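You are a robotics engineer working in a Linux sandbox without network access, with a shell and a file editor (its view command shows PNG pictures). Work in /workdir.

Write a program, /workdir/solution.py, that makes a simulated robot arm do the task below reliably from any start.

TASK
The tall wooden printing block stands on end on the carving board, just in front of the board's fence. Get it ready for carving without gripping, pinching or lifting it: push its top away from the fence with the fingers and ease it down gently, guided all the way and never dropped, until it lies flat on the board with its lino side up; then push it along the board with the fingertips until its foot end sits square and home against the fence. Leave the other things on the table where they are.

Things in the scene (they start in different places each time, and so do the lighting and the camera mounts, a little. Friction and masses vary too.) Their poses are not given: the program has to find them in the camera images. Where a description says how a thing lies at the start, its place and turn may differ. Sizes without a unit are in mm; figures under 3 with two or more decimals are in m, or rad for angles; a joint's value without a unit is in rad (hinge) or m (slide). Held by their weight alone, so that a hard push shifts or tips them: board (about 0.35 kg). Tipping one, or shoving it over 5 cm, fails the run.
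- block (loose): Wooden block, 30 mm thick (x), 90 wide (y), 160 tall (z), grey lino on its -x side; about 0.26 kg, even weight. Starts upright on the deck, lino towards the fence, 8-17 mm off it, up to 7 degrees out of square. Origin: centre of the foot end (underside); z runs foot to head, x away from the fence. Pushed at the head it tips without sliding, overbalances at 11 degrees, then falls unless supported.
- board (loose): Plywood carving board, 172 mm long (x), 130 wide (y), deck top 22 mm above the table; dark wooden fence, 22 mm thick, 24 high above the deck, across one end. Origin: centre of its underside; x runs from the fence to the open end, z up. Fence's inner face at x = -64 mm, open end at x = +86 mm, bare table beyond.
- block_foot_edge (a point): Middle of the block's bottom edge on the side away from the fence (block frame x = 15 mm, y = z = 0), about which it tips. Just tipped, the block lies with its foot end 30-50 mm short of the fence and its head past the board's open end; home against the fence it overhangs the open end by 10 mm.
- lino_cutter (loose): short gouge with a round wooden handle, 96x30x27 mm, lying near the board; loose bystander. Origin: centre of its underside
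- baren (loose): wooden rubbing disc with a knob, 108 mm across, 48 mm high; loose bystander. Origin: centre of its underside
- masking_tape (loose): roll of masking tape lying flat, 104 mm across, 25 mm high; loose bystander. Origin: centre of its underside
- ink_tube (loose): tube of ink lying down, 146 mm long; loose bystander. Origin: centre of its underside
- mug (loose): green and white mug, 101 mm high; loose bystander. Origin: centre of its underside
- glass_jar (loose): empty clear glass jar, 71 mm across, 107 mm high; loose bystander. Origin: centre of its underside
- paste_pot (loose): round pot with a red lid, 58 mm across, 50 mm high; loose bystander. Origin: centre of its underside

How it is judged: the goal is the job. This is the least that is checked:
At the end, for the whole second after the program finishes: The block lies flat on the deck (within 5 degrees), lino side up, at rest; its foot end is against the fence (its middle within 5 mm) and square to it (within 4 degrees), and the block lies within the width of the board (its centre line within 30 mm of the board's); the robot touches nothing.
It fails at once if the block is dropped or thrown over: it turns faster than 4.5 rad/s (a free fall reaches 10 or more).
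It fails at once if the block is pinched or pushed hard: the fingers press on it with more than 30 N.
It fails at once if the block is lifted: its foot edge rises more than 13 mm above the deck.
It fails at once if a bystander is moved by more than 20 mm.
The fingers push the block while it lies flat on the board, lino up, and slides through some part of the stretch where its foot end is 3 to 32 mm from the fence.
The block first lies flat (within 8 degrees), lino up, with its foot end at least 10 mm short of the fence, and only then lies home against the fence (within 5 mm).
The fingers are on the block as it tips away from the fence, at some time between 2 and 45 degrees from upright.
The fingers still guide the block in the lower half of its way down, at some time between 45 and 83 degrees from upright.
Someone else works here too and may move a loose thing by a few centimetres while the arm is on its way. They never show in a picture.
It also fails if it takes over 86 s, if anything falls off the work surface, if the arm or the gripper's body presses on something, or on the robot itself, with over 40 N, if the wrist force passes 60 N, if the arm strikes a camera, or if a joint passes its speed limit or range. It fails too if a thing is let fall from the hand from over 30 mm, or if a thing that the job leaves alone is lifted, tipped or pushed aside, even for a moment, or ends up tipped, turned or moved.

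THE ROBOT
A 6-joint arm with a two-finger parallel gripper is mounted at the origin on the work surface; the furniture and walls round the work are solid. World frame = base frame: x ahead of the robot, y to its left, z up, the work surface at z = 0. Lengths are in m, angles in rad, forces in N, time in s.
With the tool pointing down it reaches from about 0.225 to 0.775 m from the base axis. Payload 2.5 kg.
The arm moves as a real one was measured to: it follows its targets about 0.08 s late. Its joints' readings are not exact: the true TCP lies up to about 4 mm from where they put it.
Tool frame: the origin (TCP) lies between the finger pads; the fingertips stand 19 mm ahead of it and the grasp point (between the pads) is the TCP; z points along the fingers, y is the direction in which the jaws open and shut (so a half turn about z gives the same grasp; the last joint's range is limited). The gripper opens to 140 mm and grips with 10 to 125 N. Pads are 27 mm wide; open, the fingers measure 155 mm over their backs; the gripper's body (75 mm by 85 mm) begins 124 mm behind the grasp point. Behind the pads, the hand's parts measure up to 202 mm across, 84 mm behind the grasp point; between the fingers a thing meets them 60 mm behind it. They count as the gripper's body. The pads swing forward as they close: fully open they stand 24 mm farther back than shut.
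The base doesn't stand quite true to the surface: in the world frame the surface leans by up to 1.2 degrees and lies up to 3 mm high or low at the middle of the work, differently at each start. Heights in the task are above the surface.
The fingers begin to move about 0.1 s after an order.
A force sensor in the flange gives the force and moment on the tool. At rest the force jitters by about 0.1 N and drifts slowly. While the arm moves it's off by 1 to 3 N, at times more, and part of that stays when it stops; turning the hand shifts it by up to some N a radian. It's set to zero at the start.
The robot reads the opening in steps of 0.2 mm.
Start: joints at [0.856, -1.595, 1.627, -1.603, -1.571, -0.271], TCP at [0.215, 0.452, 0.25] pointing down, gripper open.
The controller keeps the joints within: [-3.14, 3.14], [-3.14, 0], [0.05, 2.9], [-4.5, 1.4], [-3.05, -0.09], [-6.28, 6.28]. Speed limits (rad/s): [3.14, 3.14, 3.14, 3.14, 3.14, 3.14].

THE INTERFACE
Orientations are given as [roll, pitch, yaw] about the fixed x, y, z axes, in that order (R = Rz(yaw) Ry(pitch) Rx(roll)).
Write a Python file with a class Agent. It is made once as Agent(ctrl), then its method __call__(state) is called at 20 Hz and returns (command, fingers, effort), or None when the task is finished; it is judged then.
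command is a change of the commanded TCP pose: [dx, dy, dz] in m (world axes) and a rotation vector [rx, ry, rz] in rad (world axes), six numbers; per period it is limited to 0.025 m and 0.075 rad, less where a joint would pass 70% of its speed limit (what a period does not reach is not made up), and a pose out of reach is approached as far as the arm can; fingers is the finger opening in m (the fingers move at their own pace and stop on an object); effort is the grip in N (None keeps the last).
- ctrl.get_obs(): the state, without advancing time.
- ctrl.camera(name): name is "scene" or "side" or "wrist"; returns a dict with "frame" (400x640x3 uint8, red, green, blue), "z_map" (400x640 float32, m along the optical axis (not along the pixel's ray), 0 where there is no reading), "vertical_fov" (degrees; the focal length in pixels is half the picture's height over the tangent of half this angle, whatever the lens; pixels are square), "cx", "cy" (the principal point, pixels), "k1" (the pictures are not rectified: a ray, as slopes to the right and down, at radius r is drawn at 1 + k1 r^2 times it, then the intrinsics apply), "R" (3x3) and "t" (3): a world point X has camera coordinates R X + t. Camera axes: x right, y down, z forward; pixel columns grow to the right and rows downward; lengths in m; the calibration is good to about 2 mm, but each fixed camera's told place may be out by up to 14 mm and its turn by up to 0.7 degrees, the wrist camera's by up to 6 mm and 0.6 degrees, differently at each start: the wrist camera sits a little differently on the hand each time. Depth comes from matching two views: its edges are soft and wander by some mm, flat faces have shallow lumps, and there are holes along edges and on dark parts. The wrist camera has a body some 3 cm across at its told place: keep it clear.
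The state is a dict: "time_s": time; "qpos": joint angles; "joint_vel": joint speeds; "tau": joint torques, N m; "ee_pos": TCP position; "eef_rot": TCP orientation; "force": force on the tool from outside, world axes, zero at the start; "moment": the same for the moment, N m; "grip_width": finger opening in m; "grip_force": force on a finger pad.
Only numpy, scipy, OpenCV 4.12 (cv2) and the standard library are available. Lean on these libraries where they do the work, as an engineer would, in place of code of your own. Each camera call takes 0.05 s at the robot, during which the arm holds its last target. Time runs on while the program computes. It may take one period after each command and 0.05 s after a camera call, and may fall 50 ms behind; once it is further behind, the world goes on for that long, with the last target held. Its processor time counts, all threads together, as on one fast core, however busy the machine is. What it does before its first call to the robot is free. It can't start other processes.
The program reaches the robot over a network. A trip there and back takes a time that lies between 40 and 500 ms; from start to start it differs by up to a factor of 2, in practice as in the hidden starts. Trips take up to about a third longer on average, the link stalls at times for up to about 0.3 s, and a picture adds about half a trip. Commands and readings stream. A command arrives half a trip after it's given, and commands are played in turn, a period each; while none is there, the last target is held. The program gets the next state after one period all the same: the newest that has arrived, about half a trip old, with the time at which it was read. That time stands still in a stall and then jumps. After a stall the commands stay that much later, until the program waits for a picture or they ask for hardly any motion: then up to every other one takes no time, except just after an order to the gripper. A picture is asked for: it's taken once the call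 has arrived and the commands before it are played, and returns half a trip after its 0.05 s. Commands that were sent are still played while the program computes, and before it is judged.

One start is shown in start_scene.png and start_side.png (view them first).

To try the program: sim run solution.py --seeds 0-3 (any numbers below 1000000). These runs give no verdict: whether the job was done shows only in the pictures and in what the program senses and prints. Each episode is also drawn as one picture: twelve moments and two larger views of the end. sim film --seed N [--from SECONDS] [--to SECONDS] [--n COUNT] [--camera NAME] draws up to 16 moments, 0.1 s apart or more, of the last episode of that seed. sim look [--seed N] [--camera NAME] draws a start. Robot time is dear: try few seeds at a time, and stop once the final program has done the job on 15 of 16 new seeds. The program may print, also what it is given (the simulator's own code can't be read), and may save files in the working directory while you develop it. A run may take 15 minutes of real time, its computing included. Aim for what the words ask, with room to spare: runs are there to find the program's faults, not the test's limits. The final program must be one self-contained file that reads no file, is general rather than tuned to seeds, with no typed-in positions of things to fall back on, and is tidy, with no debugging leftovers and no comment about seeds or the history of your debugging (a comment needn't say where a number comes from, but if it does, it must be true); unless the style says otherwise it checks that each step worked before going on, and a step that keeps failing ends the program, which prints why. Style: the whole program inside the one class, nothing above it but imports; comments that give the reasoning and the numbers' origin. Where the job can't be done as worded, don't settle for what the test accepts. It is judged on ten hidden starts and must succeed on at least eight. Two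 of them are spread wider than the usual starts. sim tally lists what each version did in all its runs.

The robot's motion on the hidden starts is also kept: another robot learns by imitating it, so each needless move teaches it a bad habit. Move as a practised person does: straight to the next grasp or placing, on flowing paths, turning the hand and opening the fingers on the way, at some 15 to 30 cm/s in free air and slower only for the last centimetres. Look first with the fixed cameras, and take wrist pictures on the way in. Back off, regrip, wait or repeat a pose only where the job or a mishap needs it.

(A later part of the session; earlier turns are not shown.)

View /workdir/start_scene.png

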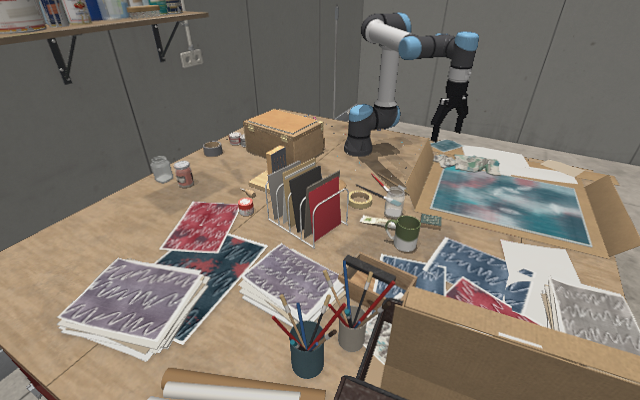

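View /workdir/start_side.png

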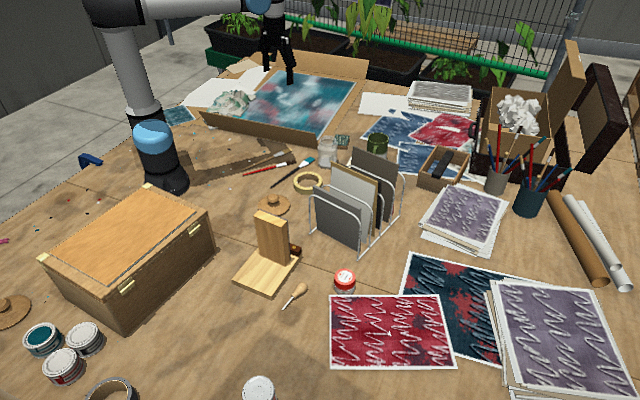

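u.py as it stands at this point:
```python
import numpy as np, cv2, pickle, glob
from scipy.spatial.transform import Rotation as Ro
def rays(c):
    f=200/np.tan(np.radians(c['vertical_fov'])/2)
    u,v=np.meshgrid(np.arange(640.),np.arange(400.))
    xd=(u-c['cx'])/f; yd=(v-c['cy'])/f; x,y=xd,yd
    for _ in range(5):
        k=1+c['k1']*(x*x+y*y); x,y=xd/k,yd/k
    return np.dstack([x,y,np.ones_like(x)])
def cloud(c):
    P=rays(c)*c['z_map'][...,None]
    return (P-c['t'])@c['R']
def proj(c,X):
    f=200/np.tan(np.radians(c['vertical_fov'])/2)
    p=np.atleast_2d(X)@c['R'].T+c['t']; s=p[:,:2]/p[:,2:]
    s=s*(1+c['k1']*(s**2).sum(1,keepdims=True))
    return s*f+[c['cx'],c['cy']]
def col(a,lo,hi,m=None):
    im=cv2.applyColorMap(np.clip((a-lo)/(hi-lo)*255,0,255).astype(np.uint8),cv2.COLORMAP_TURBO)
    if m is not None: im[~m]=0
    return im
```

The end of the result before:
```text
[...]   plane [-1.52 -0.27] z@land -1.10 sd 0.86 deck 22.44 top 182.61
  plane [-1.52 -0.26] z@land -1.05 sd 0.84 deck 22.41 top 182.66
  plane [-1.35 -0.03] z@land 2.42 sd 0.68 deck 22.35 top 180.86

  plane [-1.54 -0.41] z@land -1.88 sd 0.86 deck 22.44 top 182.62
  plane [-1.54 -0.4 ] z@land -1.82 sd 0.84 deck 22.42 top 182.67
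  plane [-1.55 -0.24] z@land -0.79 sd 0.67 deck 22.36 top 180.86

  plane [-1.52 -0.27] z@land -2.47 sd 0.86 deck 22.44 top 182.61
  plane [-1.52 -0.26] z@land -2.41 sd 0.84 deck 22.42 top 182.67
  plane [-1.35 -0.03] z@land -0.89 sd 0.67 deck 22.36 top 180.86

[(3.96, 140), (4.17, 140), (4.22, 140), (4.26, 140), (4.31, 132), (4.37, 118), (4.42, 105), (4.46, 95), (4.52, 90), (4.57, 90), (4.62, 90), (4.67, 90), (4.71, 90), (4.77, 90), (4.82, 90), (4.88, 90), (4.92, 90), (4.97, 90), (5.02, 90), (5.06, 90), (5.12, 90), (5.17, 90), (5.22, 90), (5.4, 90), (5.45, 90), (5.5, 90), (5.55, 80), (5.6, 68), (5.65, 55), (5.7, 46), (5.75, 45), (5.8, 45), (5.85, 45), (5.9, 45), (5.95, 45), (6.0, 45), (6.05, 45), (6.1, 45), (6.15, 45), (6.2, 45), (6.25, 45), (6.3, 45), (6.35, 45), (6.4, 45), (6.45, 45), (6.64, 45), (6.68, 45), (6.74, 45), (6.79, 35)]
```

```bash
cd /workdir; cat > solution.py <<'E'
import cv2
import numpy as np
from scipy import ndimage
from scipy.interpolate import PchipInterpolator
from scipy.optimize import least_squares
from scipy.spatial.transform import Rotation


class Agent:
    """Tips the printing block, lowers it on one finger and pushes it home.

    The open jaws straddle the block's head and never close on it. The rear finger pushes
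    it past its balance, it leans on the front pad, and that pad follows the head's arc
    until the deck takes the weight. The fingertips then push it to the fence, steering it
    square. The block's 1 to 2 N are less than the force sensor's error, so every step is
    planned and checked with the cameras.

    Planning is done in the table frame (z = 0 on the measured surface). A thing's pose is
    (x, y, yaw). A hand posture is (x, y, z, yaw, lean, opening): the point midway between
    the fingertips, the heading of the jaw axis, and the hand's lean towards that heading.
    """

    # Sizes from the task description.
    THICK, WIDE, TALL = 0.030, 0.090, 0.160
    DECK, FENCE_X = 0.022, -0.064
    BLOCK_ON_BOARD = -0.0365  # fence face + mean starting gap + half the thickness
    OPEN, PAD = 0.140, 0.0075  # pad thickness: (155 - 140) / 2 mm
    PERIOD = 0.05

    # Solids as (x_min, x_max, half width, top), each reaching down into the table.
    BOARD = ((-0.086, 0.086, 0.065, DECK), (-0.086, FENCE_X, 0.065, DECK + 0.024))
    STANDING = ((-THICK / 2, THICK / 2, WIDE / 2, DECK + TALL),)
    LYING = ((0.0, TALL, WIDE / 2, DECK + THICK),)  # origin at the foot end

    # The head's edge rides this far up the pad. With the hand leaning 50 degrees, that
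    # leaves the fingertip 8 mm over the table as the block lands.
    SEAT = 0.013
    SLACK = 0.007  # play between the jaws: no pinch, yet under 3 degrees of free tipping
    SHUT = 0.001
    TRIES = 3

    class Failure(Exception):
        """A step did not work and cannot be put right."""

    def __init__(self, ctrl):
        self.ctrl = ctrl
        self.state = None
        self.pos = self.rot = None  # commanded TCP pose
        self.table_rot, self.table_pos = np.eye(3), np.zeros(3)
        self.mount = None  # wrist camera in the tool frame, as (R, t)
        self.script = self.job()

    def __call__(self, state):
        self.state = state
        try:
            return next(self.script, None)
        except self.Failure as why:
            print(f"Stopped: {why}.")
            return None

    # ------------------------------------------------------------------ the job

    def job(self):
        self.pos = np.array(self.state["ee_pos"], float)
        self.rot = Rotation.from_euler("xyz", self.state["eef_rot"]).as_matrix()
        block, surroundings = self.overview()
        yield from self.travel(block)
        block, board = yield from self.close_look(block)
        lean = self.free_lean(block, surroundings)
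        yield from self.lay_down(block, lean)

        block = self.ahead(block, self.THICK / 2)  # the tipping edge is now the foot end
        for pushes in range(self.TRIES + 1):
            block, board = self.inspect(block, board)
            gap, side, skew = self.misfit(block, board)
            print(f"After {pushes} pushes: {gap * 1e3:.1f} mm from the fence, "
                  f"{np.degrees(skew):.1f} deg out of square, {side * 1e3:.0f} mm off centre.")
            # Clearly inside the 5 mm and 4 degrees asked for.
            if pushes and gap < 0.003 and abs(skew) < np.radians(2.5):
                print("Done: the block lies home against the fence.")
                return
            if pushes < self.TRIES:
                block = yield from self.push_home(block, board, lean)
        raise self.Failure("the block will not go square and home against the fence")

    def overview(self):
        """Finds the standing block with a fixed camera; also returns all that it saw."""
        for name in ("side", "scene", "side"):
            picture = self.ctrl.camera(name)
            points = self.cloud(picture, picture["R"], picture["t"], 1)
            reach = np.hypot(points[:, 0], points[:, 1])
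            points = points[(reach > 0.2) & (reach < 0.85)]
            self.fit_table(points)
            block = self.find_standing(self.to_table(points))
            if block is not None:
                return block, points
        raise self.Failure("the fixed cameras show no block standing on a board")

    def hover(self, block):
        """Open fingertips 25 mm over the block: too high to hit it if it has been moved."""
        return np.r_[block[:2], self.DECK + self.TALL + 0.025, block[2], 0.0, self.OPEN]

    def travel(self, block):
        """One arc to the hover, high over the clutter and dropping only at its end."""
        start, goal = self.posture(self.OPEN), self.hover(block)
        goal[3] = start[3] + self.wrap(goal[3] - start[3])
        raised = goal.copy()
        raised[2] = start[2] + 0.08
        duration = 0.5 + np.linalg.norm(goal[:3] - start[:3]) / 0.28
        times = np.linspace(0, duration, 40)
        # Speed ramps up over the first quarter of the time and down over the last third.
        speed = np.interp(times / duration, [0, 0.25, 0.67, 1], [0, 1, 1, 0])
        s = np.r_[0, np.cumsum(speed[1:] + speed[:-1])][:, None]
        s /= s[-1]
        path = (1 - s) ** 2 * start + 2 * s * (1 - s) * raised + s ** 2 * goal
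        path[:, [0, 1, 3]] = (start + s * (goal - start))[:, [0, 1, 3]]
        yield from self.follow(times[1:], path[1:], self.OPEN)

    def close_look(self, block):
        """Measures table, block and board from the hover, where the block is now."""
        for _ in range(self.TRIES):
            points = self.wrist_points()
            self.fit_table(points[np.linalg.norm(self.to_table(points)[:, :2] - block[:2], axis=1) < 0.3])
            points = self.to_table(points)
            seen = self.find_standing(points)
            if seen is not None:
                board = self.ahead(seen, -self.BLOCK_ON_BOARD)
                return self.fit_poses(points, self.STANDING, seen, board, 0.05)
            block, _ = self.overview()
            yield from self.follow([1.0], [self.hover(block)], self.OPEN)
        raise self.Failure("the wrist camera does not find the standing block")

    def free_lean(self, block, surroundings):
        """The hand's final lean: 50 degrees, or less if its body would near something.

        Leaning makes the pad a shelf rather than a wall, so that the block's weight does
        not skid its foot towards the fence.
        """
        points = self.to_table(surroundings)
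        points = points[(points[:, 2] > 0.04) & (self.local(points, block)[:, 0] > 0.1)]
        rooms = {}
        for lean in np.radians([50, 45, 40, 35]):
            # From the start of the gripper's body to the wrist, 55 mm round the tool axis.
            back = np.array([np.sin(lean) * np.cos(block[2]), np.sin(lean) * np.sin(block[2]), np.cos(lean)])
            offset = points - self.carrying(block, np.pi / 2, lean)[:3]
            offset -= np.clip(offset @ back, 0.14, 0.36)[:, None] * back
            distance = np.sort(np.r_[np.linalg.norm(offset, axis=1), np.ones(6)])
            rooms[lean] = distance[5] - 0.055  # the nearest few may be stray readings
            if rooms[lean] > 0.02:
                return lean
        lean = max(rooms, key=rooms.get)
        if rooms[lean] < -0.015:  # more than the fixed camera's error
            raise self.Failure("there is no room for the hand beyond the board's open end")
        return lean

    def carrying(self, block, tilt, final_lean):
        """The posture in which the front pad holds the head's edge at a given tilt."""
        # The hand first turns with the block, then lags it, easing into its final lean.
        lean = final_lean * (1 - (1 - tilt / (np.pi / 2)) ** (np.pi / 2 / final_lean))
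        lag = tilt - lean
        # The block lies ever more aslant between the jaws; they open to keep clear of it.
        opening = self.THICK / np.cos(lag) + self.SEAT * np.tan(lag) + self.SLACK + 0.012 * lag
        forward = (self.THICK / 2 + self.TALL * np.sin(tilt)
                   - self.SEAT * np.sin(lean) - opening / 2 * np.cos(lean))
        height = (self.DECK + self.TALL * np.cos(tilt)
                  - self.SEAT * np.cos(lean) + opening / 2 * np.sin(lean))
        return np.r_[self.ahead(block, forward)[:2], height, block[2], lean, opening]

    def lay_down(self, block, lean):
        """Straddles, tips and lowers the block, and slips out to behind its head."""
        over = self.hover(block)
        over[2], over[5] = self.DECK + self.TALL + 0.008, 0.085
        astride = self.hover(block)
        astride[2], astride[5] = self.DECK + self.TALL - self.SEAT + 0.002, 0.05
        shift = np.linalg.norm(over[:2] - self.posture(self.OPEN)[:2])
        times = [0.45 + shift / 0.12]
        times.append(times[0] + 0.4)
        path = [over, astride]

        # Slow through the balance at 11 degrees, where the block changes fingers, and for
        # the landing; about 13 cm/s at the head in between.
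        tilts = np.radians(np.linspace(2, 90, 45))
        rates = np.interp(np.degrees(tilts), [2, 16, 32, 68, 90], [0.25, 0.3, 0.8, 0.8, 0.15])
        times += list(times[-1] + 0.3 + np.r_[0, np.cumsum(np.diff(tilts) / rates[1:])])
        path += [self.carrying(block, tilt, lean) for tilt in tilts]

        # Sink 3 mm more, so that the deck has the weight before the pad draws away.
        free = path[-1] + self.step(block, 0.004, -0.003)
        out = free + self.step(block, 0.016, 0.001)
        ready = self.pushing(self.ahead(block, self.THICK / 2), lean, 0.020)
        # The lower fingertip rises behind the head while the upper one comes down to it.
        times += list(times[-1] + np.array([0.25, 0.6, 1.3]))
        yield from self.follow(times, path + [free, out, ready], self.OPEN)

    def pushing(self, block, lean, standoff, side=0.0):
        """Shut fingertips at half the height of the lying block's head, standoff behind it."""
        edge = self.PAD + self.SHUT / 2  # leaning, the upper finger's outer edge leads
        at = self.ahead(block, self.TALL + standoff + edge * np.cos(lean), side)
        height = self.DECK + self.THICK / 2 - edge * np.sin(lean)
        return np.r_[at[:2], height, block[2], lean, self.SHUT]

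    def push_home(self, block, board, lean):
        """Pushes the block to the fence and backs off; returns where it should lie."""
        gap, _, skew = self.misfit(block, board)
        # Steered by its head, a sliding block turns about a point some two thirds of the
        # way to its foot (its centre of percussion). That point is moved straight ahead
        # while the skew is taken out, ahead of the arrival at the fence.
        pivot = self.TALL / 3
        centre = self.ahead(block, pivot)
        # If a corner is already on the fence, pushing at the lagging side swings it home.
        cornered = gap < self.WIDE / 2 * abs(np.sin(skew)) + 0.003
        side = -np.sign(skew) * 0.025 if cornered else 0.0
        stroke = max(gap, 0.0) + 0.0015  # beyond the fence by the measuring error

        times = [0.6 if cornered else 0.4]
        path = [self.pushing(block, lean, 0.004, side)]
        for share in np.linspace(0.2, 1, 5):
            yaw = block[2] - skew * min(share / 0.8, 1)
            at = self.ahead(np.r_[centre[:2], block[2] - skew / 2], -share * stroke)
            goal = self.ahead(np.r_[at[:2], yaw], -pivot)
            times.append(times[-1] + 0.1 + stroke / 5 / 0.07 + 0.2 * (share == 1))
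            path.append(self.pushing(goal, lean, 0.0, side))
        times += [times[-1] + 0.15, times[-1] + 0.45, times[-1] + 0.9]
        path += [path[-1], path[-1] + self.step(goal, 0.012, 0.006), path[-1] + self.step(goal, 0.025, 0.05)]
        yield from self.follow(times, path, self.SHUT)
        return goal

    def inspect(self, block, board):
        """Measures the lying block and the board, and checks that the block is flat on it."""
        for _ in range(self.TRIES):
            points = self.to_table(self.wrist_points())
            seen, seen_board = self.fit_poses(points, self.LYING, block, board, 0.003)
            at = self.local(points, seen)
            top = at[(abs(at[:, 0] - self.TALL / 2) < 0.07) & (abs(at[:, 1]) < 0.038)]
            flat = abs(top[:, 2] - self.DECK - self.THICK) < 0.004
            if flat.sum() > 200 and flat.mean() > 0.5:
                return seen, seen_board
        raise self.Failure("the block is not lying flat on the deck")

    def misfit(self, block, board):
        """The lying block's gap to the fence, offset from the centre line and skew."""
        x, y, _ = self.local(np.r_[block[:2], 0.0], board)
        return x - self.FENCE_X, y, self.wrap(block[2] - board[2])

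    # ------------------------------------------------------------------ motion

    @staticmethod
    def tip_reach(opening):
        """Fingertips ahead of the TCP: 100 mm links, 19 mm shut and 24 mm less open."""
        return 0.019 - 0.1 * (np.cos(0.049) - np.sqrt(1 - (opening / 0.2 - 0.049) ** 2))

    def tcp_pose(self, posture):
        down = np.array([[0, 1, 0], [1, 0, 0], [0, 0, -1]])  # jaws along x, fingers down
        rot = self.table_rot @ Rotation.from_euler("ZY", posture[3:5]).as_matrix() @ down
        tips = self.table_pos + self.table_rot @ posture[:3]
        return tips - rot[:, 2] * self.tip_reach(posture[5]), rot

    def posture(self, opening):
        """The commanded pose as a posture."""
        jaws = self.table_rot.T @ self.rot[:, 1]
        tips = self.to_table(self.pos + self.rot[:, 2] * self.tip_reach(opening))
        return np.r_[tips, np.arctan2(jaws[1], jaws[0]), -np.arcsin(jaws[2]), opening]

    def follow(self, times, path, opening):
        """Streams one smooth motion from rest to rest through timed postures."""
        path = np.vstack([self.posture(opening), path])
        path[:, 3] = np.unwrap(path[:, 3])
        # Doubling the end points makes the speed zero there.
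        curve = PchipInterpolator(np.r_[-1, 0, times, times[-1] + 1], np.vstack([path[0], path, path[-1]]))
        rest_force = np.array(self.state["force"])
        # The last 0.1 s lets the arm, 0.08 s late, arrive before a picture is taken.
        for posture in curve(np.arange(self.PERIOD, times[-1] + 0.1 + self.PERIOD, self.PERIOD)):
            if np.linalg.norm(self.state["force"] - rest_force) > 25:
                raise self.Failure("the hand has run into something")
            pos, rot = self.tcp_pose(posture)
            turn = Rotation.from_matrix(rot @ self.rot.T).as_rotvec()
            command = np.r_[pos - self.pos, turn]
            self.pos, self.rot = pos, rot
            yield command, float(posture[5]), 10.0

    # ------------------------------------------------------------------ plane geometry

    @staticmethod
    def wrap(angle):
        return (angle + np.pi) % (2 * np.pi) - np.pi

    @staticmethod
    def ahead(pose, forward, left=0.0):
        c, s = np.cos(pose[2]), np.sin(pose[2])
        return pose + np.array([c * forward - s * left, s * forward + c * left, 0.0])

    @staticmethod
    def step(pose, forward, up):
        """A change of posture along a thing's x axis and upwards."""
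        return np.array([forward * np.cos(pose[2]), forward * np.sin(pose[2]), up, 0, 0, 0])

    @staticmethod
    def local(points, pose):
        c, s = np.cos(pose[2]), np.sin(pose[2])
        return (points - [pose[0], pose[1], 0]) @ np.array([[c, -s, 0], [s, c, 0], [0, 0, 1]])

    def to_table(self, points):
        return (points - self.table_pos) @ self.table_rot

    # ------------------------------------------------------------------ vision

    @staticmethod
    def focal(picture):
        return picture["z_map"].shape[0] / 2 / np.tan(np.radians(picture["vertical_fov"]) / 2)

    def cloud(self, picture, rot, shift, stride):
        """Points of a depth map, less the smeared ones at its steps; camera = rot X + shift."""
        depth = picture["z_map"]
        spread = cv2.morphologyEx(depth, cv2.MORPH_GRADIENT, np.ones((3, 3), np.uint8))
        good = (depth > 0) & (spread < 0.03 * depth)
        rows, cols = (index * stride for index in np.nonzero(good[::stride, ::stride]))
        drawn = np.c_[cols - picture["cx"], rows - picture["cy"]] / self.focal(picture)
        drawn_r2 = r2 = (drawn ** 2).sum(1)
        for _ in range(3):
            scale = 1 + picture["k1"] * r2
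            r2 = drawn_r2 / scale ** 2
        rays = np.c_[drawn / scale[:, None], np.ones(len(drawn))]
        return (rays * depth[rows, cols][:, None] - shift) @ rot

    def wrist_points(self):
        """A wrist picture as world points, without the fingers."""
        picture = self.ctrl.camera("wrist")
        state = self.ctrl.get_obs()
        pos, rot = state["ee_pos"], Rotation.from_euler("xyz", state["eef_rot"]).as_matrix()
        if self.mount is None:
            told = picture["R"] @ rot, picture["R"] @ pos + picture["t"]
            self.mount = self.fit_mount(picture, *told, state["grip_width"])
        points = self.cloud(picture, *self.mount, 2)
        hand = (points[:, 2] < self.tip_reach(state["grip_width"]) + 0.005) & (abs(points[:, 0]) < 0.025)
        return points[~hand] @ rot.T + pos

    def fit_mount(self, picture, rot, shift, opening):
        """Corrects the wrist camera's told mount by the outlines of the two dark pads."""
        half, thick, tip = 0.013, 0.0071, self.tip_reach(opening)  # as measured in pictures
        marks, along = [], []
        for sign in (-1, 1):
            inner, outer = sign * opening / 2, sign * (opening / 2 + thick)
            corners = np.array([[half, outer, tip - 0.03], [half, outer, tip], [half, inner, tip],
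                                [-half, inner, tip], [-half, inner, tip - 0.03]])
            for a, b in zip(corners, corners[1:]):
                marks += [a + (b - a) * share for share in np.linspace(0.2, 0.8, 8)]
                along += [sign * (b - a) * 0.01] * 8
        marks = np.array(marks)

        def mount(error):
            turn = Rotation.from_rotvec(error[3:]).as_matrix()
            return turn @ rot, turn @ shift + error[:3]

        def pixels(points, error):
            r, t = mount(error)
            points = points @ r.T + t
            slopes = points[:, :2] / points[:, 2:]
            slopes *= 1 + picture["k1"] * (slopes ** 2).sum(1, keepdims=True)
            return slopes * self.focal(picture) + [picture["cx"], picture["cy"]]

        grey = cv2.GaussianBlur(picture["frame"].astype(np.float32).mean(2), (0, 0), 0.7)

        def shade(at):
            return ndimage.map_coordinates(grey, [at[..., 1], at[..., 0]], order=1, mode="nearest")

        error = np.zeros(6)
        guess = pixels(marks, error)
        outward = (pixels(marks + along, error) - guess)[:, ::-1] * [-1, 1]
        outward /= np.linalg.norm(outward, axis=1, keepdims=True)
        # 6 mm and 0.6 degrees come to 20 pixels: first slide the whole outline that far.
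        slid = guess + np.mgrid[-20:21:2, -20:21:2].reshape(2, -1).T[:, None]
        contrast = np.log((shade(slid + 4 * outward) + 10) / (shade(slid - 4 * outward) + 10))
        guess = slid[np.clip(contrast, -0.5, 0.5).mean(1).argmax()]
        for span in (7, 3, 2):
            line = guess[:, None] + np.arange(-span, span + 0.1, 0.25)[:, None] * outward[:, None]
            outside, inside = shade(line + 0.75 * outward[:, None]), shade(line - 0.75 * outward[:, None])
            # While the search is wide, favour edges that are dark on their inner side.
            rise = (outside - inside) / (inside + 20 if span > 2 else 1)
            edges = line[np.arange(len(line)), rise.argmax(1)]
            # Spreads: half a pixel for an edge, half the stated limits for the mount.
            fit = least_squares(
                lambda e: np.r_[((pixels(marks, e) - edges) * outward).sum(1) / 0.5, e[:3] / 0.003, e[3:] / 0.005],
                error, loss="soft_l1", x_scale=0.001, ftol=1e-4)
            error, guess = fit.x, pixels(marks, fit.x)
        if np.median(abs(fit.fun[:len(marks)])) > 1.5 or np.linalg.norm(error[:3]) > 0.014:
            print("The pads' outlines are unclear: using the wrist camera's told mount.")
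            return rot, shift
        return mount(error)

    def fit_table(self, points):
        """Sets the table frame from the plane that most points near z = 0 lie in."""
        points = points[::max(1, len(points) // 8000)]
        terms = np.c_[points[:, :2], np.ones(len(points))]
        plane = np.zeros(3)
        for band in (0.03, 0.015, 0.008, 0.004, 0.003):
            near = abs(points[:, 2] - terms @ plane) < band
            plane = np.linalg.lstsq(terms[near], points[near, 2], rcond=None)[0]
        self.table_rot = Rotation.from_rotvec([plane[1], -plane[0], 0]).as_matrix()
        self.table_pos = np.array([0, 0, plane[2]])

    def find_standing(self, points):
        """The pose of the upright slab of the block's size that has a deck before it."""
        top = self.DECK + self.TALL
        tall = points[(points[:, 2] > 0.1) & (points[:, 2] < top + 0.012)]
        low = points[points[:, 2] < 0.04]
        if len(tall) == 0:
            return None
        cells = tuple(((tall[:, :2] - tall[:, :2].min(0)) / 0.006).astype(int).T)
        counts = np.zeros([index.max() + 1 for index in cells], int)
        np.add.at(counts, cells, 1)
        labels = ndimage.label(counts >= 2, np.ones((3, 3)))[0][cells]
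        best, most = None, 50
        for label in np.flatnonzero(np.bincount(labels)[1:] > 100) + 1:
            slab = tall[labels == label]
            centre, sides, angle = cv2.minAreaRect(slab[:, :2].astype(np.float32))
            if not (0.065 < max(sides) < 0.125 and min(sides) < 0.06
                    and np.percentile(slab[:, 2], 95) > top - 0.015):
                continue
            across = np.radians(angle + 90 * (sides[0] > sides[1]))
            for yaw in (across, across + np.pi):
                pose = np.r_[centre, self.wrap(yaw)]
                at = self.local(low, pose)
                deck = abs(at[(abs(at[:, 0] - 0.075) < 0.03) & (abs(at[:, 1]) < 0.04), 2] - self.DECK) < 0.008
                if deck.sum() > max(most, 0.7 * len(deck)):
                    best, most = pose, deck.sum()
        return best

    def distance(self, points, pose, solids):
        """Signed distance from points to a thing's surface."""
        x, y, z = self.local(points, pose).T
        nearest = np.inf
        for x_min, x_max, half, top in solids:
            beyond = np.array([np.maximum(x_min - x, x - x_max), abs(y) - half, z - top])
            outside = np.sqrt((np.maximum(beyond, 0) ** 2).sum(0))
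            nearest = np.minimum(nearest, outside + np.minimum(beyond.max(0), 0))
        return nearest

    def fit_poses(self, points, solids, block, board, board_doubt):
        """Fits block and board to the points; the board is known to within board_doubt."""
        poses = np.r_[block, board]
        doubt = board_doubt * np.array([1, 1, 2])  # in m, m and rad

        def gaps(p, near):
            things = np.minimum(self.distance(near, p[:3], solids), self.distance(near, p[3:], self.BOARD))
            return np.minimum(things, near[:, 2])

        for margin, noise in ((0.025, 0.004), (0.008, 0.001)):
            near = points[np.minimum(self.distance(points, poses[:3], solids),
                                     self.distance(points, poses[3:], self.BOARD)) < margin]
            near = near[::1 + len(near) // 5000]
            poses = least_squares(
                lambda p: np.r_[gaps(p, near) / noise, (p[3:] - board) / doubt], poses,
                loss="cauchy", x_scale=[1, 1, 15] * 2, ftol=1e-4, max_nfev=15).x
        return poses[:3], poses[3:]
E
cat > dev.py <<'E'
import sys,time,pickle,numpy as np
sys.path.insert(0,'/workdir')
import solution
class Ctl:
    def __init__(s,c): s.c=c; s.pics=[]
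    def get_obs(s): return s.c.get_obs()
    def camera(s,n):
        p=s.c.camera(n); s.pics.append(dict(p,name=n,st=s.c.get_obs())); return p
class Agent(solution.Agent):
    def __init__(s,c):
        super().__init__(Ctl(c)); s.log=[]; s.fits=[]
    def overview(s):
        r=super().overview(); print('side',r[0].round(4),np.degrees(r[0][2]).round(1)); return r
    def fit_poses(s,*a):
        r=super().fit_poses(*a); s.fits.append((r,s.table_rot,s.table_pos,s.mount,a[1]))
        print('t=%.2f'%s.ctrl.pics[-1]['st']['time_s'],'fit',[(q[:2]*1e3).round(1).tolist()+[round(float(np.degrees(q[2])),2)] for q in r],'misfit',(np.array(s.misfit(*r))*[1e3,1e3,57.3]).round(1)); return r
    def free_lean(s,*a):
        r=super().free_lean(*a); print('lean',np.degrees(r)); return r
    def __call__(s,st):
        r=super().__call__(st); s.log.append((st,r))
        if r is None: pickle.dump((s.ctrl.pics,s.log,s.fits),open('data/run_%d.pkl'%int(time.time()*1000),'wb'))
        return r
E
cat > off.py <<'E'
from u import *
import solution,time
for fn in sorted(glob.glob('data/hov*')):
    pics,log=pickle.load(open(fn,'rb'))
    class C:
        def camera(s,n): s.p=pics[0] if n=='side' else pics[1]; return s.p
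        def get_obs(s): return s.p['st']
    a=solution.Agent(C()); a.state=log[0]
    t=time.process_time(); b,S=a.overview(); print(b,time.process_time()-t)
    t=time.process_time()
    try: next(a.close_look(b))
    except StopIteration as e: b,bd=e.value
    print(b,bd,a.misfit(b,bd),time.process_time()-t); t=time.process_time(); print(a.free_lean(b,S),time.process_time()-t)
    a=solution.Agent(C()); a.inspect=lambda b,bd:(b,bd); cm=[]
    while (r:=a(log[0])) is not None: cm.append(np.r_[r[0],r[1]])
    cm=np.array(cm); print(len(cm)); print(np.c_[np.linalg.norm(cm[:,:3],axis=1)*2000,np.linalg.norm(cm[:,3:6],axis=1)*20,cm[:,6]*1e3][:240:3].round(1).T)
E
OMP_NUM_THREADS=1 python3 off.py
```

```text
[ 0.57383657 -0.18670487 -1.9984723 ] 0.21522250399999998
[ 0.55219731 -0.19170512 -1.91257936] [ 0.53725132 -0.22522965 -1.85496842] (np.float64(0.027629698973583396), np.float64(0.004947536925037991), np.float64(-0.05761094191577776)) 0.21216046600000005
0.8726646259971648 0.006953282999999866
After 0 pushes: 42.6 mm from the fence, -3.3 deg out of square, 4 mm off centre.
After 1 pushes: -1.6 mm from the fence, 0.0 deg out of square, 2 mm off centre.
Done: the block lies home against the fence.
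240
[[1.200e+00 7.500e+00 1.390e+01 2.040e+01 2.670e+01 3.250e+01 3.320e+01
  3.310e+01 3.310e+01 3.310e+01 3.320e+01 3.330e+01 3.340e+01 3.360e+01
  3.290e+01 2.840e+01 2.360e+01 1.870e+01 1.370e+01 8.700e+00 3.800e+00
  0.000e+00 2.200e+00 4.600e+00 4.400e+00 2.300e+00 3.300e+00 4.600e+00
  1.500e+00 7.000e-01 1.300e+00 4.800e+00 4.400e+00 4.500e+00 4.700e+00
  4.800e+00 5.200e+00 6.900e+00 9.000e+00 1.160e+01 1.260e+01 1.250e+01
  1.230e+01 1.210e+01 1.190e+01 1.050e+01 8.100e+00 6.200e+00 4.800e+00
  3.700e+00 2.900e+00 2.400e+00 1.600e+00 2.400e+00 3.400e+00 5.200e+00
  5.000e+00 7.400e+00 7.600e+00 5.900e+00 2.800e+00 0.000e+00 2.400e+00
  5.100e+00 5.000e+00 6.200e+00 4.200e+00 3.900e+00 4.000e+00 4.300e+00
  3.300e+00 2.800e+00 2.000e+00 1.000e-01 2.000e-01 5.500e+00 5.100e+00
  1.340e+01 1.250e+01 1.000e+00]
 [5.000e-01 2.000e-01 3.000e-01 4.000e-01 6.000e-01 7.000e-01 7.000e-01
  7.000e-01 7.000e-01 7.000e-01 7.000e-01 7.000e-01 7.000e-01 7.000e-01
  7.000e-01 6.000e-01 5.000e-01 4.000e-01 3.000e-01 2.000e-01 1.000e-01
  0.000e+00 1.000e-01 2.000e-01 2.000e-01 1.000e-01 0.000e+00 0.000e+00
  0.000e+00 1.000e-01 2.000e-01 3.000e-01 3.000e-01 3.000e-01 3.000e-01
  3.000e-01 3.000e-01 4.000e-01 4.000e-01 5.000e-01 5.000e-01 5.000e-01
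  4.000e-01 4.000e-01 3.000e-01 2.000e-01 1.000e-01 1.000e-01 0.000e+00
  0.000e+00 0.000e+00 0.000e+00 0.000e+00 0.000e+00 0.000e+00 0.000e+00
  0.000e+00 0.000e+00 0.000e+00 0.000e+00 0.000e+00 0.000e+00 0.000e+00
  0.000e+00 0.000e+00 1.000e-01 1.000e-01 1.000e-01 1.000e-01 1.000e-01
  0.000e+00 0.000e+00 0.000e+00 0.000e+00 0.000e+00 0.000e+00 0.000e+00
  0.000e+00 0.000e+00 0.000e+00]
 [1.400e+02 1.400e+02 1.400e+02 1.400e+02 1.400e+02 1.400e+02 1.400e+02
  1.400e+02 1.400e+02 1.400e+02 1.400e+02 1.400e+02 1.400e+02 1.400e+02
  1.400e+02 1.400e+02 1.400e+02 1.400e+02 1.400e+02 1.400e+02 1.400e+02
  1.400e+02 1.372e+02 1.251e+02 1.079e+02 9.060e+01 7.640e+01 6.200e+01
  5.050e+01 4.180e+01 3.700e+01 3.700e+01 3.710e+01 3.710e+01 3.720e+01
  3.740e+01 3.750e+01 3.780e+01 3.820e+01 3.880e+01 3.980e+01 4.120e+01
  4.280e+01 4.490e+01 4.740e+01 5.050e+01 5.350e+01 5.630e+01 5.870e+01
  6.090e+01 6.280e+01 6.450e+01 6.540e+01 6.540e+01 6.540e+01 6.540e+01
  6.520e+01 5.560e+01 3.690e+01 1.690e+01 3.200e+00 1.000e+00 1.000e+00
  1.000e+00 1.000e+00 1.000e+00 1.000e+00 1.000e+00 1.000e+00 1.000e+00
  1.000e+00 1.000e+00 1.000e+00 1.000e+00 1.000e+00 1.000e+00 1.000e+00
  1.000e+00 1.000e+00 1.000e+00]]
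[ 0.51777059 -0.08076949 -1.29443183] 0.16712861700000037
[ 0.50512912 -0.07503681 -1.27690494] [ 0.51670893 -0.11041108 -1.2477869 ] (np.float64(0.026779453712488112), np.float64(0.00024760875671337584), np.float64(-0.029118042070149563)) 0.19780682900000013
0.8726646259971648 0.008219943999999924
After 0 pushes: 41.8 mm from the fence, -1.7 deg out of square, -0 mm off centre.
After 1 pushes: -1.5 mm from the fence, 0.0 deg out of square, -1 mm off centre.
Done: the block lies home against the fence.
231
[[1.400e+00 8.700e+00 1.590e+01 2.300e+01 2.990e+01 3.230e+01 3.210e+01
  3.210e+01 3.210e+01 3.220e+01 3.240e+01 3.270e+01 3.230e+01 2.730e+01
  2.190e+01 1.630e+01 1.070e+01 4.900e+00 0.000e+00 7.000e-01 3.200e+00
  3.500e+00 2.300e+00 3.400e+00 4.500e+00 1.600e+00 6.000e-01 1.200e+00
  4.900e+00 4.400e+00 4.500e+00 4.700e+00 4.800e+00 5.100e+00 6.800e+00
  8.900e+00 1.150e+01 1.260e+01 1.250e+01 1.230e+01 1.210e+01 1.190e+01
  1.060e+01 8.200e+00 6.300e+00 4.900e+00 3.800e+00 3.000e+00 2.400e+00
  1.600e+00 2.400e+00 3.300e+00 5.200e+00 5.000e+00 7.400e+00 7.600e+00
  5.900e+00 2.900e+00 0.000e+00 2.400e+00 5.100e+00 5.000e+00 6.100e+00
  4.100e+00 3.800e+00 3.900e+00 4.200e+00 3.100e+00 2.800e+00 1.800e+00
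  1.000e-01 6.000e-01 5.700e+00 5.500e+00 1.370e+01 1.190e+01 4.000e-01]
 [2.000e-01 1.000e-01 2.000e-01 3.000e-01 4.000e-01 4.000e-01 4.000e-01
  4.000e-01 4.000e-01 4.000e-01 4.000e-01 4.000e-01 4.000e-01 4.000e-01
  3.000e-01 2.000e-01 1.000e-01 1.000e-01 0.000e+00 1.000e-01 0.000e+00
  0.000e+00 0.000e+00 0.000e+00 0.000e+00 0.000e+00 1.000e-01 2.000e-01
  3.000e-01 3.000e-01 3.000e-01 3.000e-01 3.000e-01 3.000e-01 3.000e-01
  4.000e-01 5.000e-01 5.000e-01 5.000e-01 4.000e-01 4.000e-01 3.000e-01
  2.000e-01 1.000e-01 1.000e-01 0.000e+00 0.000e+00 0.000e+00 0.000e+00
  0.000e+00 0.000e+00 0.000e+00 0.000e+00 0.000e+00 0.000e+00 0.000e+00
  0.000e+00 0.000e+00 0.000e+00 0.000e+00 0.000e+00 0.000e+00 0.000e+00
  0.000e+00 0.000e+00 0.000e+00 0.000e+00 0.000e+00 0.000e+00 0.000e+00
  0.000e+00 0.000e+00 0.000e+00 0.000e+00 0.000e+00 0.000e+00 0.000e+00]
 [1.400e+02 1.400e+02 1.400e+02 1.400e+02 1.400e+02 1.400e+02 1.400e+02
  1.400e+02 1.400e+02 1.400e+02 1.400e+02 1.400e+02 1.400e+02 1.400e+02
  1.400e+02 1.400e+02 1.400e+02 1.400e+02 1.400e+02 1.391e+02 1.283e+02
  1.102e+02 9.150e+01 7.670e+01 6.230e+01 5.080e+01 4.200e+01 3.700e+01
  3.700e+01 3.710e+01 3.710e+01 3.720e+01 3.740e+01 3.750e+01 3.780e+01
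  3.820e+01 3.880e+01 3.980e+01 4.110e+01 4.280e+01 4.480e+01 4.730e+01
  5.040e+01 5.340e+01 5.620e+01 5.870e+01 6.080e+01 6.270e+01 6.450e+01
  6.540e+01 6.540e+01 6.540e+01 6.540e+01 6.530e+01 5.610e+01 3.760e+01
  1.750e+01 3.400e+00 1.000e+00 1.000e+00 1.000e+00 1.000e+00 1.000e+00
  1.000e+00 1.000e+00 1.000e+00 1.000e+00 1.000e+00 1.000e+00 1.000e+00
  1.000e+00 1.000e+00 1.000e+00 1.000e+00 1.000e+00 1.000e+00 1.000e+00]]
```

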